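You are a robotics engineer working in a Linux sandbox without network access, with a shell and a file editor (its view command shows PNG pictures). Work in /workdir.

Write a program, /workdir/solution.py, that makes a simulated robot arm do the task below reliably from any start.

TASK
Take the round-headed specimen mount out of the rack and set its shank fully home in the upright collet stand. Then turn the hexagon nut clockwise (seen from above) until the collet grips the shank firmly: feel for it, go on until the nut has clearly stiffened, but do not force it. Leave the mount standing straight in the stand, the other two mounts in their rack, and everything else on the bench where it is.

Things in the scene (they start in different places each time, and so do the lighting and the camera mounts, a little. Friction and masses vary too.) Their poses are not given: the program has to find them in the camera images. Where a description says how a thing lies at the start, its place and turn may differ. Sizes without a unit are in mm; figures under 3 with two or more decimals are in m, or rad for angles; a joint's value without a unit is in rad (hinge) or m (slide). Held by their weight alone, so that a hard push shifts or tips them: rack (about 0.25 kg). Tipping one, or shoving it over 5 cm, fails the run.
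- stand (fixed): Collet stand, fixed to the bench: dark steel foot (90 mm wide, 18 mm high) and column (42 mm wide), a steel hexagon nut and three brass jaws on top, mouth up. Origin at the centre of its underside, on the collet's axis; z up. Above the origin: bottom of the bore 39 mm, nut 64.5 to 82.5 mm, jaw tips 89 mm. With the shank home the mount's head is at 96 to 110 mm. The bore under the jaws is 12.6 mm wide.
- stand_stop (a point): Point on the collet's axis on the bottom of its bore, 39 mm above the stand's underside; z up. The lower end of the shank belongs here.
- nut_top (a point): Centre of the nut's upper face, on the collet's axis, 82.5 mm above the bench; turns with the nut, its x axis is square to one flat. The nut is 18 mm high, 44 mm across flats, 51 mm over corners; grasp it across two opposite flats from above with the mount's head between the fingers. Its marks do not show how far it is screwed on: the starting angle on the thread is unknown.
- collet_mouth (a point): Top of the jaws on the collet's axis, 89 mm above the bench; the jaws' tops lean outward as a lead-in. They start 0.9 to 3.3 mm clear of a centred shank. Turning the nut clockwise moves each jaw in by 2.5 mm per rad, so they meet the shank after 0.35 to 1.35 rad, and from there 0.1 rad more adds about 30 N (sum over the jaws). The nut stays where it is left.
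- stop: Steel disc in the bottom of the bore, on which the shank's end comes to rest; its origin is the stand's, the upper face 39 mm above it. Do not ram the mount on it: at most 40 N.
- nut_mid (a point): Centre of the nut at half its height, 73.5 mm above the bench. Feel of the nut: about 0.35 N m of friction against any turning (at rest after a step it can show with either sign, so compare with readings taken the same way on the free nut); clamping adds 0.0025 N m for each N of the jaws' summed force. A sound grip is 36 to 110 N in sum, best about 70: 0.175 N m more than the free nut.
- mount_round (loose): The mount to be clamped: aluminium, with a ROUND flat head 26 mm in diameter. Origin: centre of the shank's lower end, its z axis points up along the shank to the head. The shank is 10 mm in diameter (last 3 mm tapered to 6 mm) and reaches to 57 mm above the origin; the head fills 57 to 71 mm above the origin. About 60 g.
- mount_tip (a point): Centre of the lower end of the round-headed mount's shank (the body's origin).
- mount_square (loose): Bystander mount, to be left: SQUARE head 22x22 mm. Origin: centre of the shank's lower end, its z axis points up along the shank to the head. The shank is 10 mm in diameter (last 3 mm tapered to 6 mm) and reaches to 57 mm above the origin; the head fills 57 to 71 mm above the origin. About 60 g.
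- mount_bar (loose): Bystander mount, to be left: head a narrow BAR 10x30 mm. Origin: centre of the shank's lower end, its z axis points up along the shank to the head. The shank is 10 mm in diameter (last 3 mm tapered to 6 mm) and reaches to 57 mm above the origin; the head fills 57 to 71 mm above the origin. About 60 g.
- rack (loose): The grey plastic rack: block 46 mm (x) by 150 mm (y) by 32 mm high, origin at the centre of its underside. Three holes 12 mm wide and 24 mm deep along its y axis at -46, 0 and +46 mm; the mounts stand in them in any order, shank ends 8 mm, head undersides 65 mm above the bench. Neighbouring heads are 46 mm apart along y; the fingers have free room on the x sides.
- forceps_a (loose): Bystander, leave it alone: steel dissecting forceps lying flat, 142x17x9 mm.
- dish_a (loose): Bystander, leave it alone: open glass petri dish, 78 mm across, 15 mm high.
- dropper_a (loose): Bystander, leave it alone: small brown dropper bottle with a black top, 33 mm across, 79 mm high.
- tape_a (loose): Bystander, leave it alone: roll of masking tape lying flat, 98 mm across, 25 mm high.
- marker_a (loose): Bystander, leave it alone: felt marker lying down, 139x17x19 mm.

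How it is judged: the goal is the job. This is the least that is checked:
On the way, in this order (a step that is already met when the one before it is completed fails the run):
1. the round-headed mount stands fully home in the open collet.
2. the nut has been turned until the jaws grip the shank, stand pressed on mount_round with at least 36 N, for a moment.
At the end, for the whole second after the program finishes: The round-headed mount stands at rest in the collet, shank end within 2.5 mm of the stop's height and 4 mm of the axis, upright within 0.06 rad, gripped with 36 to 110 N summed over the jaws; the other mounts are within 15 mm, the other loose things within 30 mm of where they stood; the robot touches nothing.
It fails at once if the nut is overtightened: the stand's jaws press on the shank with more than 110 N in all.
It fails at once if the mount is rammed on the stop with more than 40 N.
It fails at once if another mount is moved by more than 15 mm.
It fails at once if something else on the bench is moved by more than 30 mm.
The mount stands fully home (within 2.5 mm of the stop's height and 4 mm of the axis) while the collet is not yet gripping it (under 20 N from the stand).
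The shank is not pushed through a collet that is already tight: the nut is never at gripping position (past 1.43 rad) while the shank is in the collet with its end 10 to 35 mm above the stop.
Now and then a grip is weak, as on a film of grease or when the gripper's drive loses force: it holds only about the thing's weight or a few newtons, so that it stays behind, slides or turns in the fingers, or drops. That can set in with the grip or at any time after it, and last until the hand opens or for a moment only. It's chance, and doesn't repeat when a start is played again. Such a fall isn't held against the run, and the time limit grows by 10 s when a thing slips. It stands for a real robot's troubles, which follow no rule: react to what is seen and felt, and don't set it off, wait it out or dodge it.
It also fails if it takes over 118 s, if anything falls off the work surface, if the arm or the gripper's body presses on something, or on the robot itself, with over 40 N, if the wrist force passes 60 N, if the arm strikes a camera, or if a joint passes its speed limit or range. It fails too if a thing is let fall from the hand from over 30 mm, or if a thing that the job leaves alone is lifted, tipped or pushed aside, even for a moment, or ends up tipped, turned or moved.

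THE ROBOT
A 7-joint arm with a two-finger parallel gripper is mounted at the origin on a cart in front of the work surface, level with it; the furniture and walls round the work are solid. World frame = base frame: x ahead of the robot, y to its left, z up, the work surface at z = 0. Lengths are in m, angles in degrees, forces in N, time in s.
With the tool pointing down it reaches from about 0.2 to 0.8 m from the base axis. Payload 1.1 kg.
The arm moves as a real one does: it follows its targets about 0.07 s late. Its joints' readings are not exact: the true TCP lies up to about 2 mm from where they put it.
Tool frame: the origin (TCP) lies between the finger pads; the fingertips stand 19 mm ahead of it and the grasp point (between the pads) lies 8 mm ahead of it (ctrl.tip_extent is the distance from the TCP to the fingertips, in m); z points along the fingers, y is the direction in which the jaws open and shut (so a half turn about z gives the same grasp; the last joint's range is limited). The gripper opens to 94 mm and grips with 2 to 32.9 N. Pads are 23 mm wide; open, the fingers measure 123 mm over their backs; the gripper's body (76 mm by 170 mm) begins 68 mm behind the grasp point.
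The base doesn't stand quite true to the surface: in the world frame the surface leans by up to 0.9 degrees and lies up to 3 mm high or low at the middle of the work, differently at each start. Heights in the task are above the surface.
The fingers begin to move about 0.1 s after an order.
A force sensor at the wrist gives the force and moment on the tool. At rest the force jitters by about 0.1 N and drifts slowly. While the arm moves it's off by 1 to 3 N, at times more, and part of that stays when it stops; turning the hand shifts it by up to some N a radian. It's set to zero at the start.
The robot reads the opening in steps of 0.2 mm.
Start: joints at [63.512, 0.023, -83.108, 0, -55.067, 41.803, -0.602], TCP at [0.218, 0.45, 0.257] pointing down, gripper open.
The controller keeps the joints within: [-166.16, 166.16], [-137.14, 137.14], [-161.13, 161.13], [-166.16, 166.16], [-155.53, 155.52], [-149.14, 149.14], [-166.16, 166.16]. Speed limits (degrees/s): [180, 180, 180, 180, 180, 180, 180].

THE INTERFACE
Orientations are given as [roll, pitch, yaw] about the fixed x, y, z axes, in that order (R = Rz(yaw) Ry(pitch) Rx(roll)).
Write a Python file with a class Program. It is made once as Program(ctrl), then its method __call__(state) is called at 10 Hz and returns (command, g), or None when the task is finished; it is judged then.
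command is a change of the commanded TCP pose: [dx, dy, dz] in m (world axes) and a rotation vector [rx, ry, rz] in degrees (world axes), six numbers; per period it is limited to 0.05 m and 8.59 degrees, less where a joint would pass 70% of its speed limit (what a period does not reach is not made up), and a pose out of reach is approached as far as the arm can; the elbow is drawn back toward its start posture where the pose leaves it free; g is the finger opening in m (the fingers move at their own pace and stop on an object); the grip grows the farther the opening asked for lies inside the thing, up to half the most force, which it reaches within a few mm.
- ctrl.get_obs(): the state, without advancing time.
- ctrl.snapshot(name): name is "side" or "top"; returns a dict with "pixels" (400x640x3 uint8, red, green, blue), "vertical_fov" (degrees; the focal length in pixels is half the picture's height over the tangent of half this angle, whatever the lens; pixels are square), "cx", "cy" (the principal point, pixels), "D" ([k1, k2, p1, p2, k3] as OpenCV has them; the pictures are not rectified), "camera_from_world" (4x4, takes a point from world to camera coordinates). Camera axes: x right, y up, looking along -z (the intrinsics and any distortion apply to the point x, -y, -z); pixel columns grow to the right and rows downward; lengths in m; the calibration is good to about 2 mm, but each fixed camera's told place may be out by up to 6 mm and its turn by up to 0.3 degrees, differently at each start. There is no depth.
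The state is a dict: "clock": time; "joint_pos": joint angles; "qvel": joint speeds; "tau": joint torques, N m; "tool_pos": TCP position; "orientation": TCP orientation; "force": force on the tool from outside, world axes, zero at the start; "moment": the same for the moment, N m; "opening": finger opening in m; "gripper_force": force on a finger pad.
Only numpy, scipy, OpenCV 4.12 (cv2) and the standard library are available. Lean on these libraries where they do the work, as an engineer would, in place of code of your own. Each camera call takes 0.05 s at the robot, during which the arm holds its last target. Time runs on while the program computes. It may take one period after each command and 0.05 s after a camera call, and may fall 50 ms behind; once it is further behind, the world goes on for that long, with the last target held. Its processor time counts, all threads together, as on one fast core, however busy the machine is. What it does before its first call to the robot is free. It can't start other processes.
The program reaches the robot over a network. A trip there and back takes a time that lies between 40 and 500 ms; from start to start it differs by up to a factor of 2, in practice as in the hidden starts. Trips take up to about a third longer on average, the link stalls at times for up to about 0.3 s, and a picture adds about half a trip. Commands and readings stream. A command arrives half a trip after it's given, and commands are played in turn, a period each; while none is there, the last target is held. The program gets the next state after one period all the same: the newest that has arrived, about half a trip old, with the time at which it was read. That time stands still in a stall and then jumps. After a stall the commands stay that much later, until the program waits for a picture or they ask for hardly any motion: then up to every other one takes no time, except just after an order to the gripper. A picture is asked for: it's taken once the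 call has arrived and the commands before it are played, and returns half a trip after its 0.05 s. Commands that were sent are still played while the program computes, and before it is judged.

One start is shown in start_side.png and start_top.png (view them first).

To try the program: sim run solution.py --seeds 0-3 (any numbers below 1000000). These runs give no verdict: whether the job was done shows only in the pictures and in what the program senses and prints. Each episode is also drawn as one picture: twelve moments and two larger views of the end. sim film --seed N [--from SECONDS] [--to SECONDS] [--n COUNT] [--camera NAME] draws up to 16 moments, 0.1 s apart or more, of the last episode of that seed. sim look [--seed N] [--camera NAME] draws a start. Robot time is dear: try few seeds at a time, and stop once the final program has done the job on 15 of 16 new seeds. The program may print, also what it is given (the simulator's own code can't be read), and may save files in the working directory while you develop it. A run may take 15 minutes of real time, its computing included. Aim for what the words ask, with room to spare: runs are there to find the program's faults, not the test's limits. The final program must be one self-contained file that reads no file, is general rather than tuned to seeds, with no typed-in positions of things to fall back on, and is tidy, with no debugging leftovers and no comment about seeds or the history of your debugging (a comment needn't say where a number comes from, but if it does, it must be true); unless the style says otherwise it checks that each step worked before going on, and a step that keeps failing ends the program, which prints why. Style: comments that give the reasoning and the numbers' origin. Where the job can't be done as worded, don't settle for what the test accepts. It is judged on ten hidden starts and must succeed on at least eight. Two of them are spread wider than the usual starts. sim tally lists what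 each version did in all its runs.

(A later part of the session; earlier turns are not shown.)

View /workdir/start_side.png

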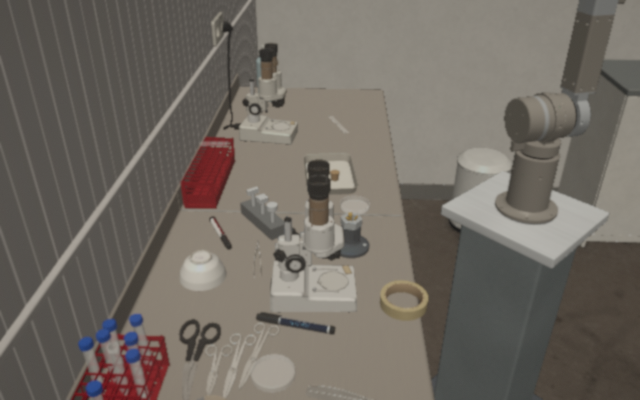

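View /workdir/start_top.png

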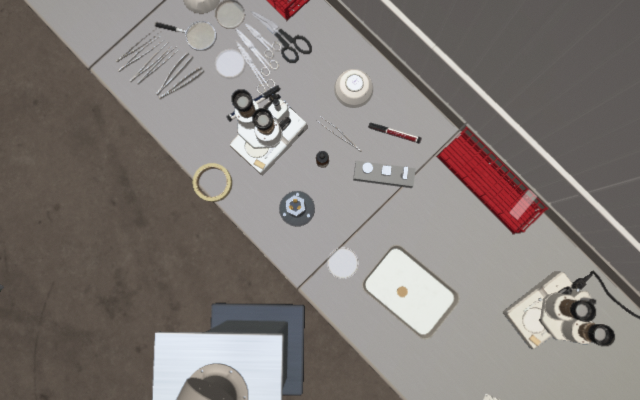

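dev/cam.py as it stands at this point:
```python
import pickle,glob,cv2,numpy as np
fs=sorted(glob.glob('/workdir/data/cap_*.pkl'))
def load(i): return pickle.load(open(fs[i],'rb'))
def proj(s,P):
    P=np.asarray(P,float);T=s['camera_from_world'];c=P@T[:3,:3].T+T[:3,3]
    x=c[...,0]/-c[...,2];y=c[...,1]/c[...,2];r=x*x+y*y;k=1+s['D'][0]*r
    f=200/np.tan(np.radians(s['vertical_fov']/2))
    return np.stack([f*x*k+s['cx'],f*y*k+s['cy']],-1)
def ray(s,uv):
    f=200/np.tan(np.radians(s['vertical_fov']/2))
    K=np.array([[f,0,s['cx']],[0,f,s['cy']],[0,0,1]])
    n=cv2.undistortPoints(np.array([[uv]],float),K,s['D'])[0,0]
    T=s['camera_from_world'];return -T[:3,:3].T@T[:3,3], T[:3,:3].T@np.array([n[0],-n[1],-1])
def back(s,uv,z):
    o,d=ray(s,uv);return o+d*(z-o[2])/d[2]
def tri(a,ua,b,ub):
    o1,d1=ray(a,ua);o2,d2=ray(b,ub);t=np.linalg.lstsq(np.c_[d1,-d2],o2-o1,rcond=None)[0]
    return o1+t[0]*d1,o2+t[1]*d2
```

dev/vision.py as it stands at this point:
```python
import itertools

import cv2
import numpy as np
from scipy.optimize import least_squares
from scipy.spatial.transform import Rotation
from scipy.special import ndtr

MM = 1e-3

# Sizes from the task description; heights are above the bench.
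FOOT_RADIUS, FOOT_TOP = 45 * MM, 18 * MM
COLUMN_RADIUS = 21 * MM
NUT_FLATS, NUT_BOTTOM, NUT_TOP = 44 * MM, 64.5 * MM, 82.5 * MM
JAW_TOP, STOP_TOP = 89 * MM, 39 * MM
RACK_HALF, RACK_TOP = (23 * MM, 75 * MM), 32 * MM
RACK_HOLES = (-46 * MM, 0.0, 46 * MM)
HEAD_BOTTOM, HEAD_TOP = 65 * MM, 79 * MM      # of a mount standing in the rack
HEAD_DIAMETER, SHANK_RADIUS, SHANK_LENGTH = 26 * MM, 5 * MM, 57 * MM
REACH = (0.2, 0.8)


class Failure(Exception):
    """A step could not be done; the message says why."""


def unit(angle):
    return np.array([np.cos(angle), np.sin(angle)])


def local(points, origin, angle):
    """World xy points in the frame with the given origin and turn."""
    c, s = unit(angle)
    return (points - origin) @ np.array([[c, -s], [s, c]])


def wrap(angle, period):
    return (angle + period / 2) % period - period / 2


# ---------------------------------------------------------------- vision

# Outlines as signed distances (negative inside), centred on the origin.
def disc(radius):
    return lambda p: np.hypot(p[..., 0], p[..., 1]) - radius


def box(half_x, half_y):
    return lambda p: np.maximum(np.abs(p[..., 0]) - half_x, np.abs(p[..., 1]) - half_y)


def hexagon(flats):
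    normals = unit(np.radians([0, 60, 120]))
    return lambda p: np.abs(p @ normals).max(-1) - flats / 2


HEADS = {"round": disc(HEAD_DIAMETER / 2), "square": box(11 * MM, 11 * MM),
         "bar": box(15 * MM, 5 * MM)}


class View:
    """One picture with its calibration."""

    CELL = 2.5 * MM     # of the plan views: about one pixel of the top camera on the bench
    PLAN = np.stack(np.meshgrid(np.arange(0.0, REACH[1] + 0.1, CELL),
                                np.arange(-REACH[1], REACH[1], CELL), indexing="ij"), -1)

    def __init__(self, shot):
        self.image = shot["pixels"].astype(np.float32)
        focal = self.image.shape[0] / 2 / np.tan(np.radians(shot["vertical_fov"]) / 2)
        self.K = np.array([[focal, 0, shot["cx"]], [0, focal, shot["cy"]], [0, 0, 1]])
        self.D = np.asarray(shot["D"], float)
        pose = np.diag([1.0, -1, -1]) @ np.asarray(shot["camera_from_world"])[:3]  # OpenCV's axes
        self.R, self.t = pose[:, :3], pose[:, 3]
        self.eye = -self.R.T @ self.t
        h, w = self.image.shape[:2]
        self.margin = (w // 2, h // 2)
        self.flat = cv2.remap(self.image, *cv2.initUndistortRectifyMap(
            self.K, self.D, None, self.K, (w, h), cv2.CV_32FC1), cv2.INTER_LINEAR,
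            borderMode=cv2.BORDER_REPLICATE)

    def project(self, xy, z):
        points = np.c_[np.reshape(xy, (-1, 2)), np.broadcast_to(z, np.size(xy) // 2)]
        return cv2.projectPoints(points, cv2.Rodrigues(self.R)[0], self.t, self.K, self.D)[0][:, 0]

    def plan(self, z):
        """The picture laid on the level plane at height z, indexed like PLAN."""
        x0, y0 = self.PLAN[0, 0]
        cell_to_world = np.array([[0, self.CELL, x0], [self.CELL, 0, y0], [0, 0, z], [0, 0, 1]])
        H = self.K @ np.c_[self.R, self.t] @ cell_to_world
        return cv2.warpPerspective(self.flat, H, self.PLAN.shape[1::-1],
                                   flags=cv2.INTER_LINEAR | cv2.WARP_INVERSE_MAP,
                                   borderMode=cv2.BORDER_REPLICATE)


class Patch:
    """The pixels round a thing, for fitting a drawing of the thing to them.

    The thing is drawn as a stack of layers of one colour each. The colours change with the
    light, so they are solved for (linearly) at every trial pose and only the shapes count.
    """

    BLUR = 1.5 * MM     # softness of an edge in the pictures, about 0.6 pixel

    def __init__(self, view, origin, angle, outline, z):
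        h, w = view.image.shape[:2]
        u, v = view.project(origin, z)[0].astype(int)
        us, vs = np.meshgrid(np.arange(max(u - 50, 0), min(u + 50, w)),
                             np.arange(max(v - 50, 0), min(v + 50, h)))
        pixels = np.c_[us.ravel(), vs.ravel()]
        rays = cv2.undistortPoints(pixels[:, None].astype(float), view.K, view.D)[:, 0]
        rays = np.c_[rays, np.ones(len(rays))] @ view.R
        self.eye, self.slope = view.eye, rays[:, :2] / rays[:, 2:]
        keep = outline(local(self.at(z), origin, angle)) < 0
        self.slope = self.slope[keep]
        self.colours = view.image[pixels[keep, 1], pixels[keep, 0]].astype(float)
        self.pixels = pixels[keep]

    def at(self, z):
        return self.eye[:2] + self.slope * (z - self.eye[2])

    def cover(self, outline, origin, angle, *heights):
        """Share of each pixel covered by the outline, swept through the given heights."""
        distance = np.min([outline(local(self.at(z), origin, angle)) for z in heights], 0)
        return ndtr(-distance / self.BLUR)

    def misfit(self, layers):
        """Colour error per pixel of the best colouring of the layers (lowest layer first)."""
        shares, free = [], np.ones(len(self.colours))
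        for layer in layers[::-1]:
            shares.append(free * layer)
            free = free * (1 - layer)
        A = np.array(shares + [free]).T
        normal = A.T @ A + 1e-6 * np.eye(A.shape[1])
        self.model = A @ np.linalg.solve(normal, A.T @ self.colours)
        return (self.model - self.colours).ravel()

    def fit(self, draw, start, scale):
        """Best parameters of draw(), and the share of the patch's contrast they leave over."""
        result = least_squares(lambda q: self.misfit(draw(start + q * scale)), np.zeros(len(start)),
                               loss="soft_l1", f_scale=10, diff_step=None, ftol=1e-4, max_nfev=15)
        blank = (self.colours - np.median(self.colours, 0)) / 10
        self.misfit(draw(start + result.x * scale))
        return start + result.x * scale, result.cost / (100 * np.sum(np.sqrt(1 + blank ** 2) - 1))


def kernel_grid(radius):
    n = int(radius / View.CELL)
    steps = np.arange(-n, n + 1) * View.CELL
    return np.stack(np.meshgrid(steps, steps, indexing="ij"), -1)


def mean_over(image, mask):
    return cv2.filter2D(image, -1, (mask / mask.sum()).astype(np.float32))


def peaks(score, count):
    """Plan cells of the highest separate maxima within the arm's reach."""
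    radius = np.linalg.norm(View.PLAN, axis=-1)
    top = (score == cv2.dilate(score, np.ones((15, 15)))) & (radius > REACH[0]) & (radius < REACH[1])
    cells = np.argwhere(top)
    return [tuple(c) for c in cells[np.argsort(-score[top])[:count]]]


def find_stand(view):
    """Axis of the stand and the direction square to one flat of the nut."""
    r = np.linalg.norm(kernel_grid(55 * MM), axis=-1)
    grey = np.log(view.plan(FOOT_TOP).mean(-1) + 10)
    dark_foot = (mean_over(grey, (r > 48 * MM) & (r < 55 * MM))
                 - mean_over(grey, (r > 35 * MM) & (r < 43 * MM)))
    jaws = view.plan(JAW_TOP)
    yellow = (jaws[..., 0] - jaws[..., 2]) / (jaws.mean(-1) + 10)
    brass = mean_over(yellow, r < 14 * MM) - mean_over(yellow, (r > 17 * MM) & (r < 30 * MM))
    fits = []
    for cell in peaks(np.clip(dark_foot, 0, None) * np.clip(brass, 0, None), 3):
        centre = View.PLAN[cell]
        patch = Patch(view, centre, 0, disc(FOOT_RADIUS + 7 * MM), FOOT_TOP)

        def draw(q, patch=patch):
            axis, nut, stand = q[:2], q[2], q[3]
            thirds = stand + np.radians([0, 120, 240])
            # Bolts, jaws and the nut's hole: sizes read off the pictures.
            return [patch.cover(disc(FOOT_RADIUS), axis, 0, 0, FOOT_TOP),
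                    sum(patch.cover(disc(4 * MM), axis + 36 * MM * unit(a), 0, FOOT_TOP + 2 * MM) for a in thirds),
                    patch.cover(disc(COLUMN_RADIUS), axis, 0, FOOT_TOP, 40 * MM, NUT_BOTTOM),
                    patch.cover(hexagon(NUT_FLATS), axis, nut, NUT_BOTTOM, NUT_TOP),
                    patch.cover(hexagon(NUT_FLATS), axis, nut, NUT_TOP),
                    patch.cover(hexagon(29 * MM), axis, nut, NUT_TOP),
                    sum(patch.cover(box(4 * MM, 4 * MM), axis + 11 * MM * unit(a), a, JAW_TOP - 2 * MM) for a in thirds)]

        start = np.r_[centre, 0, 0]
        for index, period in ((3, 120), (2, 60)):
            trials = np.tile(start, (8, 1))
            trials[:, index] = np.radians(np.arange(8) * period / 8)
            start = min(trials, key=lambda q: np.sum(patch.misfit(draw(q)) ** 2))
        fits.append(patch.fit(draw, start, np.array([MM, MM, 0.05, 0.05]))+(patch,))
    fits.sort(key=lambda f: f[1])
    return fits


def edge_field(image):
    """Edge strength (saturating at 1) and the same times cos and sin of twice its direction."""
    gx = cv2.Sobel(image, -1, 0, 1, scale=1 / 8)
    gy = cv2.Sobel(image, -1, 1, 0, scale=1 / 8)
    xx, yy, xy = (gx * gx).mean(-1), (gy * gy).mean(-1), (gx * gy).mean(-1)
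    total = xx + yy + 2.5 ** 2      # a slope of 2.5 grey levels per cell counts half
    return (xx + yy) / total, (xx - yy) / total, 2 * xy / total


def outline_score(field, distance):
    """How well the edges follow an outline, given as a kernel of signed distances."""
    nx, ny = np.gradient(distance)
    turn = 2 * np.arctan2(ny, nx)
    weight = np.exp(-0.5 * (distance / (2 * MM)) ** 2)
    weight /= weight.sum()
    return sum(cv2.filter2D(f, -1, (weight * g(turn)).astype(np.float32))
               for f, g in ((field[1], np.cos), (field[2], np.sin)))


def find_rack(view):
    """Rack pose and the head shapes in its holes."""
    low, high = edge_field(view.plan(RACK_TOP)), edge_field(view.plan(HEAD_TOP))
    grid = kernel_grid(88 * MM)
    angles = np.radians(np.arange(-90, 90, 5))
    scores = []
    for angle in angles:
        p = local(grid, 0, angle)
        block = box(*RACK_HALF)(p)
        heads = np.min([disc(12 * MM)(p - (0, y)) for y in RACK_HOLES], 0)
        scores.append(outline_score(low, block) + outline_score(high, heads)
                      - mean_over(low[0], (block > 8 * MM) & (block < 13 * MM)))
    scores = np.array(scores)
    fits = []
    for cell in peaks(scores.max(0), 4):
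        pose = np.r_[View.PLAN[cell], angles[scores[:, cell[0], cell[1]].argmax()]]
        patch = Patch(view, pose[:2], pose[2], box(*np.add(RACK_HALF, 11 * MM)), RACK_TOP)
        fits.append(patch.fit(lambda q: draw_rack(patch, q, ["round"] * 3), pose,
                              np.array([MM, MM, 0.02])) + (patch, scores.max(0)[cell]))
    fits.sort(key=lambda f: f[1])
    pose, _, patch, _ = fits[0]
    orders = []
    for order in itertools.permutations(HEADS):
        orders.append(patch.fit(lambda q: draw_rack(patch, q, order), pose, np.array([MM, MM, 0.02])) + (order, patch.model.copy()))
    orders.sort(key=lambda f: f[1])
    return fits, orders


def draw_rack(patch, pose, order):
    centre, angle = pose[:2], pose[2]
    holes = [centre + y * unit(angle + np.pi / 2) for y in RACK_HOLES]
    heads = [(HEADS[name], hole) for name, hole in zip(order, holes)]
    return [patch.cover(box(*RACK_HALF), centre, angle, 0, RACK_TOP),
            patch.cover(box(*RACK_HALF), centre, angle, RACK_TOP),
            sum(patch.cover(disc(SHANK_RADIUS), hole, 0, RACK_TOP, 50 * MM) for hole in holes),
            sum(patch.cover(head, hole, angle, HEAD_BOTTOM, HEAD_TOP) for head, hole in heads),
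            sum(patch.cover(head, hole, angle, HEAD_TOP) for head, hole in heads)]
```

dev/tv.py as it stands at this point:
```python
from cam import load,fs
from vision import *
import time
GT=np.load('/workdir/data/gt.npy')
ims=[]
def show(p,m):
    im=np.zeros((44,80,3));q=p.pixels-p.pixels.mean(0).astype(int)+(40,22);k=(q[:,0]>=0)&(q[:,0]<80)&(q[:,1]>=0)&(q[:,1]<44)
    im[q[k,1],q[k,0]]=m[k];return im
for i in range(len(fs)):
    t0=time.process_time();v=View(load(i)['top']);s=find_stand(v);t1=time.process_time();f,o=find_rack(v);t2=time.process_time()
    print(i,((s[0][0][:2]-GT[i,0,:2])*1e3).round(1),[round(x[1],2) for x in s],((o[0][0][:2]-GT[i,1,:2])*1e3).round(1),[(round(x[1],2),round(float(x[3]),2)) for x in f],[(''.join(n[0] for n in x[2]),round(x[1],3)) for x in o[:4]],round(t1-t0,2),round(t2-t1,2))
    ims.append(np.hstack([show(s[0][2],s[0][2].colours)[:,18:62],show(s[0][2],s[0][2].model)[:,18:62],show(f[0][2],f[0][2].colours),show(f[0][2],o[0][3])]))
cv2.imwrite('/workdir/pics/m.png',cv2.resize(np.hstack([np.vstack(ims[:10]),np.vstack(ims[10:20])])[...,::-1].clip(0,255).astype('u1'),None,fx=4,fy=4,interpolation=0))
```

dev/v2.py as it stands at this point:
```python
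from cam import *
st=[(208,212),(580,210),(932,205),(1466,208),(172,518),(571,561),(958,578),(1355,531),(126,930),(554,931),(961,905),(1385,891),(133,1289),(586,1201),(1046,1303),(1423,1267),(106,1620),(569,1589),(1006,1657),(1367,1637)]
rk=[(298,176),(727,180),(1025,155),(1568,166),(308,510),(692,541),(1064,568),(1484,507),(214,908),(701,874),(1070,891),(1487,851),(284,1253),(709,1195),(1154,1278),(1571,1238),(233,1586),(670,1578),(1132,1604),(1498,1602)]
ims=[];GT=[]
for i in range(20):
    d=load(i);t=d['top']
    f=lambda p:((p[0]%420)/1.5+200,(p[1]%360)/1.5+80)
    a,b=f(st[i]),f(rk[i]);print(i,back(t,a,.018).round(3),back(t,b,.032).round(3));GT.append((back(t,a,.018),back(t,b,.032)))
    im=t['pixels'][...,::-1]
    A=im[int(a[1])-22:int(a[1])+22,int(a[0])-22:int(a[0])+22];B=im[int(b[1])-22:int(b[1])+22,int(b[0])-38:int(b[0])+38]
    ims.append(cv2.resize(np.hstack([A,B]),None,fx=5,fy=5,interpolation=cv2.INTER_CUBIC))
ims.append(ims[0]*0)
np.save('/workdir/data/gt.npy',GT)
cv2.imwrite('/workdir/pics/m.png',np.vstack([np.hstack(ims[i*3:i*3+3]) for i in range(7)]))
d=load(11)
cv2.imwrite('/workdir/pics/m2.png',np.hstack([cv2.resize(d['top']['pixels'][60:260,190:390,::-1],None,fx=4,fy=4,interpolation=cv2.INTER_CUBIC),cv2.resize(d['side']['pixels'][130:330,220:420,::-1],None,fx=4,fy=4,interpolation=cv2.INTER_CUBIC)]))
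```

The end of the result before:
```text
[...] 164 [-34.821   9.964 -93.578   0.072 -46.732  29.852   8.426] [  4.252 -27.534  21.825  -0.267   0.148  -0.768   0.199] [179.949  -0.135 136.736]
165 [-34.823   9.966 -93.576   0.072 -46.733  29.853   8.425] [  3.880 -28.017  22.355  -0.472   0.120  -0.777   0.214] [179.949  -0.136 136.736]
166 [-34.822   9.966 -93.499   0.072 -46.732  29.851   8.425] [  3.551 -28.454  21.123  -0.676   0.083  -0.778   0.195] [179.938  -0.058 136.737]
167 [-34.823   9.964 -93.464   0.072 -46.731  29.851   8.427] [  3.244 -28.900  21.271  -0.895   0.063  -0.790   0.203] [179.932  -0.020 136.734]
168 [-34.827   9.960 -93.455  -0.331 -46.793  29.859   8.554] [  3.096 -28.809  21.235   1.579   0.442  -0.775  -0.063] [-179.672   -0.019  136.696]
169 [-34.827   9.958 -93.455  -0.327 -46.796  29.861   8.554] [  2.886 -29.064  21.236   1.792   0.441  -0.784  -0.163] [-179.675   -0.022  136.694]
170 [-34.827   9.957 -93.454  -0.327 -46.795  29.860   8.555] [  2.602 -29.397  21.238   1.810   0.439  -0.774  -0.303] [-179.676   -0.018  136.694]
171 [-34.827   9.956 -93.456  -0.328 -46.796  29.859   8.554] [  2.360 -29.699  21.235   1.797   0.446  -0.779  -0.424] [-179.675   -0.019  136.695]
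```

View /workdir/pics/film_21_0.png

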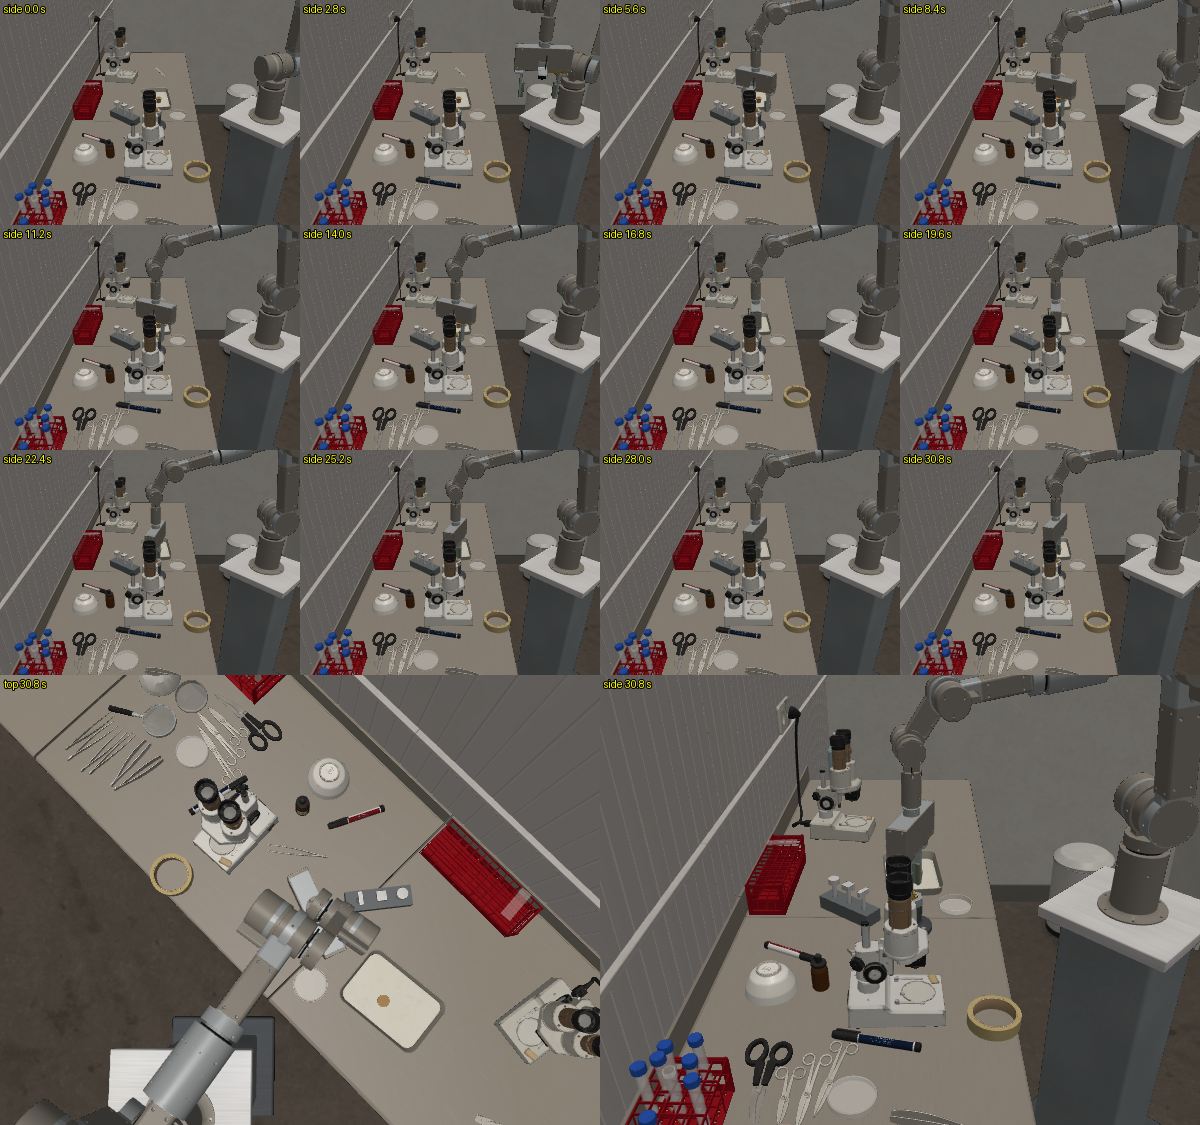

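```bash
cd /workdir; python3 - <<'E'
s=open('dev/vision.py').read()
s=s.replace("        self.margin = (w // 2, h // 2)\n","")
s=s.replace("BLUR = 1.5 * MM     # softness of an edge in the pictures, about 0.6 pixel","BLUR = 1.2 * MM     # softness of an edge in the pictures, about half a pixel")
a=s.index("    def misfit(self"); b=s.index("def kernel_grid")
s=s[:a]+'''    def misfit(self, layers):
        """Colour errors of the best colouring; any mix of the layers and a background will do."""
        A = np.array(layers + [np.ones(len(self.colours))]).T
        normal = A.T @ A + 1e-6 * np.eye(A.shape[1])
        self.model = A @ np.linalg.solve(normal, A.T @ self.colours)
        return (self.model - self.colours).ravel()

    def fit(self, draw, start, scale):
        """Best parameters of draw(), and the share of the patch's contrast they leave unexplained."""
        soft = 10       # grey levels; larger errors (seams, glints, clutter) count less
        result = least_squares(lambda q: self.misfit(draw(start + q * scale)), np.zeros(len(start)),
                               loss="soft_l1", f_scale=soft, ftol=1e-4, max_nfev=15)
        blank = np.sum(soft * np.hypot(soft, self.colours - np.median(self.colours, 0)) - soft ** 2)
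        return start + result.x * scale, result.cost / blank


def stacked(layers):
    """What stays visible of each layer when the later ones lie on top."""
    free, visible = 1.0, []
    for layer in layers[::-1]:
        visible.append(free * layer)
        free = free * (1 - layer)
    return visible


def kernel_grid(radius):
    n = int(radius / View.CELL)
    steps = np.arange(-n, n + 1) * View.CELL
    return np.stack(np.meshgrid(steps, steps, indexing="ij"), -1)


def mean_over(image, mask):
    return cv2.filter2D(image, -1, (mask / mask.sum()).astype(np.float32))


def best_cell(score):
    """Plan cell with the highest score within the arm's reach."""
    radius = np.linalg.norm(View.PLAN, axis=-1)
    score = np.where((radius > REACH[0]) & (radius < REACH[1]), score, -np.inf)
    return np.unravel_index(score.argmax(), score.shape)


def draw_stand(patch, q):
    axis, nut, thirds = q[:2], q[2], q[3] + np.radians([0, 120, 240])
    # The sizes of the bolts, the nut's hole and the jaws were read off the pictures.
    return stacked([
        patch.cover(disc(FOOT_RADIUS), axis, 0, 0, FOOT_TOP),
        sum(patch.cover(disc(4 * MM), axis + 36 * MM * unit(a), 0, FOOT_TOP) for a in thirds),
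        patch.cover(disc(COLUMN_RADIUS), axis, 0, FOOT_TOP, 40 * MM, NUT_BOTTOM),
        patch.cover(hexagon(NUT_FLATS), axis, nut, NUT_TOP),
        patch.cover(hexagon(29 * MM), axis, nut, NUT_TOP),
        sum(patch.cover(box(4 * MM, 4 * MM), axis + 11 * MM * unit(a), a, JAW_TOP) for a in thirds)])


def find_stand(view):
    """Axis of the stand and a direction square to a flat of the nut."""
    # Roughly: the one dark disc of the foot's size that has brass above its middle.
    r = np.linalg.norm(kernel_grid(55 * MM), axis=-1)
    grey = np.log(view.plan(FOOT_TOP).mean(-1) + 10)
    dark = (mean_over(grey, (r > 48 * MM) & (r < 55 * MM))
            - mean_over(grey, (r > 35 * MM) & (r < 43 * MM)))
    jaws = view.plan(JAW_TOP)
    yellow = (jaws[..., 0] - jaws[..., 2]) / (jaws.mean(-1) + 10)
    brass = mean_over(yellow, r < 14 * MM) - mean_over(yellow, (r > 17 * MM) & (r < 30 * MM))
    centre = View.PLAN[best_cell(dark.clip(0) * brass.clip(0))]

    # Exactly: try turns of the stand (threefold) and of the nut (sixfold), then fit all.
    patch = Patch(view, centre, 0, disc(FOOT_RADIUS + 7 * MM), FOOT_TOP)
    q = np.r_[centre, 0, 0]
    for index, period in ((3, 120), (2, 60)):
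        trials = np.tile(q, (10, 1))
        trials[:, index] = np.radians(np.arange(10) * period / 10)
        q = min(trials, key=lambda t: np.sum(patch.misfit(draw_stand(patch, t)) ** 2))
    q, left = patch.fit(lambda t: draw_stand(patch, t), q, np.array([MM, MM, 0.05, 0.05]))
    DBG['stand']=(left,patch,patch.model.copy())
    if left > 0.5:
        raise Failure("nothing in the top picture looks like the stand")
    return q[:2], q[2]


def edge_field(image):
    """Edge strength (saturating at 1) and the same times cos and sin of twice its direction."""
    gx = cv2.Sobel(image, -1, 0, 1, scale=1 / 8)
    gy = cv2.Sobel(image, -1, 1, 0, scale=1 / 8)
    xx, yy, xy = (gx * gx).mean(-1), (gy * gy).mean(-1), (gx * gy).mean(-1)
    total = xx + yy + 2.5 ** 2      # a slope of 2.5 grey levels per cell counts half
    return (xx + yy) / total, (xx - yy) / total, 2 * xy / total


def outline_score(field, distance):
    """How well the edges follow an outline, given as a kernel of signed distances."""
    nx, ny = np.gradient(distance)
    turn = 2 * np.arctan2(ny, nx)
    weight = np.exp(-0.5 * (distance / (2 * MM)) ** 2)
    weight /= weight.sum()
    return sum(cv2.filter2D(f, -1, (weight * g(turn)).astype(np.float32))
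               for f, g in ((field[1], np.cos), (field[2], np.sin)))


def rack_holes(pose):
    return [pose[:2] + y * unit(pose[2] + np.pi / 2) for y in RACK_HOLES]


def draw_rack(patch, pose, order):
    centre, angle = pose[:2], pose[2]
    mounts = [(HEADS[name], hole) for name, hole in zip(order, rack_holes(pose)) if name]
    block = box(*RACK_HALF)
    shanks = sum(patch.cover(disc(SHANK_RADIUS), hole, 0, RACK_TOP, 50 * MM) for _, hole in mounts)
    # Side and top of a head are separate layers: this also draws the dark rim, which is all
    # that shows of a head on a rack of its own colour.
    sides = sum(patch.cover(head, hole, angle, HEAD_BOTTOM, HEAD_TOP) for head, hole in mounts)
    tops = sum(patch.cover(head, hole, angle, HEAD_TOP) for head, hole in mounts)
    free = (1 - sides) * (1 - shanks)
    return [free * patch.cover(block, centre, angle, 0, RACK_TOP),
            free * patch.cover(block, centre, angle, RACK_TOP)] + stacked([shanks, sides, tops])


def find_rack(view):
    """Pose (x, y, turn) of the rack and the heads' shapes in the order of its holes."""
    # Roughly, by edges, since the rack may be lighter or darker than the bench or the heads:
    # an outline of its size with three head-sized rings above it and bare bench around.
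    low = edge_field(view.plan(RACK_TOP))
    rings = outline_score(edge_field(view.plan(HEAD_TOP)), disc(12 * MM)(kernel_grid(20 * MM)))
    grid = kernel_grid(88 * MM)
    angles = np.radians(np.arange(-90, 90, 5))
    scores = []
    for angle in angles:
        block = box(*RACK_HALF)(local(grid, 0, angle))
        heads = np.mean([np.roll(rings, np.round(hole / View.CELL).astype(int), (0, 1))
                         for hole in rack_holes(np.r_[0, 0, angle])], 0)
        scores.append(outline_score(low, block) + heads
                      - mean_over(low[0], (block > 8 * MM) & (block < 13 * MM)))
    scores = np.array(scores)
    cell = best_cell(scores.max(0))
    pose = np.r_[View.PLAN[cell], angles[scores[:, cell[0], cell[1]].argmax()]]
    sc=scores.max(0).copy();top=sc[cell];sc[max(cell[0]-20,0):cell[0]+20,max(cell[1]-20,0):cell[1]+20]=0;DBG['coarse']=(top,sc[best_cell(sc)])

    # Exactly: fit the drawing for each of the six orders of the heads.
    patch = Patch(view, pose[:2], pose[2], box(*np.add(RACK_HALF, 11 * MM)), RACK_TOP)
    fits = [(*patch.fit(lambda q: draw_rack(patch, q, order), pose, np.array([MM, MM, 0.02])), order)
            for order in itertools.permutations(HEADS)]
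    pose, left, order = min(fits, key=lambda fit: fit[1])
    patch.misfit(draw_rack(patch,pose,order));DBG['rack']=(sorted(fits,key=lambda f:f[1]),patch,patch.model.copy())
    if left > 0.6:
        raise Failure("nothing in the top picture looks like the rack")
    return pose, order


def find_furniture(view, stand, rack):
    """Centres of the big pale things on the bench, such as the microscopes.

    All the listed things are lower than the gripper's body ever comes. The bench's equipment
    is not, and one camera gives no heights, so anything big is taken to be tall.
    """
    grey = view.plan(0.1).mean(-1)
    bench = np.median(grey[np.linalg.norm(View.PLAN - (stand + rack[:2]) / 2, axis=-1) < 0.15])
    pale = (grey > 1.2 * bench) & (box(*RACK_HALF)(local(View.PLAN, rack[:2], rack[2])) > 30 * MM)
    pale = cv2.morphologyEx(pale.astype(np.uint8), cv2.MORPH_OPEN, np.ones((2, 2)))
    pale = cv2.morphologyEx(pale, cv2.MORPH_CLOSE, np.ones((9, 9)))
    _, _, stats, centres = cv2.connectedComponentsWithStats(pale)
    big = stats[1:, cv2.CC_STAT_AREA] * View.CELL ** 2 > 0.007     # the petri dish has 0.005 m2
    DBG['pale']=(pale,stats[1:,4][big]*View.CELL**2)
    return View.PLAN[0, 0] + centres[1:][big, ::-1] * View.CELL

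DBG={}
'''
open('dev/vision.py','w').write(s)
E
cat > dev/tv.py <<'E'
from cam import load,fs
from vision import *
import time,sys
np.set_printoptions(precision=3,suppress=True,linewidth=250,legacy='1.25')
ims=[];pl=[]
def show(p,m):
    im=np.zeros((44,80,3));q=p.pixels-p.pixels.mean(0).astype(int)+(40,22);k=(q[:,0]>=0)&(q[:,0]<80)&(q[:,1]>=0)&(q[:,1]<44)
    im[q[k,1],q[k,0]]=m[k];return im
a=int(sys.argv[1])
for i in range(a,a+20):
    t0=time.process_time();v=View(load(i)['top']);s,n=find_stand(v);t1=time.process_time();r,o=find_rack(v);t2=time.process_time();F=find_furniture(v,s,r)
    S=DBG['stand'];R=DBG['rack'];k=np.argsort(np.linalg.norm(F-s,axis=1))[:2]
    print(i,s,'%.1f %.2f'%(np.degrees(n)%60,S[0]),r,np.round(DBG['coarse'],2),[(''.join(n[0] for n in x[2]),round(x[1],3)) for x in R[0][:3]],round(t2-t0,1),F[k].ravel(),DBG['pale'][1][k])
    ims.append(np.hstack([show(S[1],S[1].colours)[:,18:62],show(S[1],S[2])[:,18:62],show(R[1],R[1].colours),show(R[1],R[2])]));pl.append(DBG['pale'][0][::-1,::-1][:,200:]*255)
cv2.imwrite('/workdir/pics/m.png',cv2.resize(np.hstack([np.vstack(ims[:10]),np.vstack(ims[10:20])])[...,::-1].clip(0,255).astype('u1'),None,fx=3,fy=3,interpolation=0))
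cv2.imwrite('/workdir/pics/m2.png',np.vstack([np.hstack(pl[i*4:i*4+4]) for i in range(5)])[::2,::2])
E
OMP_NUM_THREADS=1 python3 dev/tv.py 0
```

View /workdir/pics/m.png

View /workdir/pics/m2.png

```text
0 [ 0.435 -0.297] 46.8 0.18 [ 0.495 -0.444  0.117] [1.13 0.6 ] [('rsb', 0.084), ('srb', 0.142), ('bsr', 0.358)] 4.7 [ 0.271 -0.456  0.633 -0.112] [0.021 0.012]
1 [ 0.406 -0.234] 51.5 0.14 [ 0.451 -0.475 -0.056] [1.06 0.43] [('sbr', 0.136), ('rbs', 0.172), ('srb', 0.401)] 4.1 [ 0.626 -0.107  0.266 -0.45 ] [0.013 0.022]
2 [ 0.435 -0.114] 17.7 0.14 [ 0.515 -0.274 -0.251] [1.11 0.44] [('srb', 0.056), ('rsb', 0.114), ('sbr', 0.35)] 5.0 [ 0.634 -0.111  0.099 -0.018] [0.013 0.033]
3 [ 0.421 -0.306] 29.3 0.14 [ 0.49  -0.476 -0.19 ] [0.99 0.45] [('sbr', 0.151), ('rbs', 0.204), ('srb', 0.387)] 4.2 [ 0.268 -0.462  0.627 -0.118] [0.021 0.012]
4 [ 0.517 -0.254] 54.4 0.14 [ 0.525 -0.483 -0.261] [1.01 0.47] [('bsr', 0.074), ('brs', 0.101), ('rsb', 0.176)] 4.5 [ 0.63  -0.115  0.267 -0.456] [0.014 0.021]
5 [ 0.462 -0.221] 1.6 0.13 [ 0.486 -0.421 -0.188] [1.06 0.41] [('brs', 0.116), ('bsr', 0.168), ('srb', 0.345)] 4.9 [ 0.627 -0.111  0.265 -0.452] [0.014 0.022]
6 [ 0.398 -0.17 ] 23.2 0.12 [ 0.419 -0.346  0.165] [1.12 0.41] [('rbs', 0.132), ('sbr', 0.153), ('brs', 0.259)] 5.2 [ 0.629 -0.114  0.268 -0.461] [0.014 0.022]
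7 [ 0.478 -0.15 ] 12.9 0.12 [ 0.514 -0.361  0.174] [1.14 0.56] [('sbr', 0.116), ('rbs', 0.152), ('srb', 0.264)] 5.1 [ 0.628 -0.114  0.833 -0.046] [0.014 0.008]
8 [ 0.429 -0.156] 15.6 0.13 [ 0.465 -0.304  0.225] [0.94 0.42] [('rsb', 0.075), ('srb', 0.087), ('rbs', 0.101)] 4.9 [ 0.636 -0.112  0.283 -0.435] [0.014 0.026]
9 [ 0.434 -0.199] 34.3 0.13 [ 0.521 -0.446 -0.075] [1.02 0.53] [('sbr', 0.105), ('rbs', 0.151), ('srb', 0.298)] 3.8 [ 0.629 -0.115  0.267 -0.46 ] [0.014 0.022]
10 [ 0.467 -0.185] 45.2 0.13 [ 0.486 -0.369  0.181] [1.   0.49] [('sbr', 0.151), ('rbs', 0.216), ('srb', 0.48)] 3.4 [ 0.629 -0.113  0.278 -0.435] [0.012 0.025]
11 [ 0.504 -0.17 ] 36.6 0.18 [ 0.572 -0.338 -0.206] [1.06 0.42] [('rsb', 0.031), ('srb', 0.08), ('bsr', 0.257)] 4.2 [ 0.62  -0.113  0.816 -0.052] [0.013 0.008]
12 [ 0.424 -0.191] 2.4 0.13 [ 0.491 -0.443 -0.219] [1.04 0.54] [('bsr', 0.077), ('brs', 0.127), ('rsb', 0.329)] 3.9 [ 0.629 -0.109  0.266 -0.452] [0.014 0.022]
13 [ 0.568 -0.233] 16.9 0.12 [ 0.573 -0.436 -0.279] [0.88 0.42] [('srb', 0.071), ('rsb', 0.132), ('sbr', 0.304)] 4.6 [ 0.64  -0.111  0.292 -0.438] [0.014 0.026]
14 [ 0.419 -0.299] 48.7 0.14 [ 0.456 -0.476  0.119] [1.09 0.45] [('sbr', 0.151), ('rbs', 0.215), ('srb', 0.463)] 5.0 [ 0.265 -0.451  0.626 -0.105] [0.022 0.012]
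15 [ 0.465 -0.228] 19.8 0.13 [ 0.509 -0.471 -0.09 ] [0.85 0.42] [('sbr', 0.068), ('rbs', 0.09), ('srb', 0.127)] 4.7 [ 0.63  -0.111  0.281 -0.437] [0.014 0.026]
16 [ 0.466 -0.138] 22.8 0.15 [ 0.522 -0.35   0.19 ] [1.06 0.54] [('bsr', 0.081), ('brs', 0.118), ('rsb', 0.26)] 4.5 [ 0.625 -0.117  0.828 -0.051] [0.014 0.008]
17 [ 0.51  -0.209] 17.7 0.11 [ 0.523 -0.374  0.055] [0.76 0.51] [('rbs', 0.13), ('sbr', 0.195), ('brs', 0.408)] 3.6 [ 0.624 -0.111  0.263 -0.454] [0.014 0.021]
18 [ 0.416 -0.225] 17.8 0.12 [ 0.503 -0.435  0.036] [0.95 0.41] [('sbr', 0.132), ('rbs', 0.192), ('srb', 0.392)] 3.9 [ 0.628 -0.108  0.268 -0.452] [0.012 0.021]
19 [ 0.457 -0.139] 46.5 0.12 [ 0.509 -0.362  0.019] [0.9  0.42] [('rbs', 0.133), ('sbr', 0.189), ('rsb', 0.43)] 4.0 [ 0.632 -0.107  0.286 -0.435] [0.014 0.025]
```

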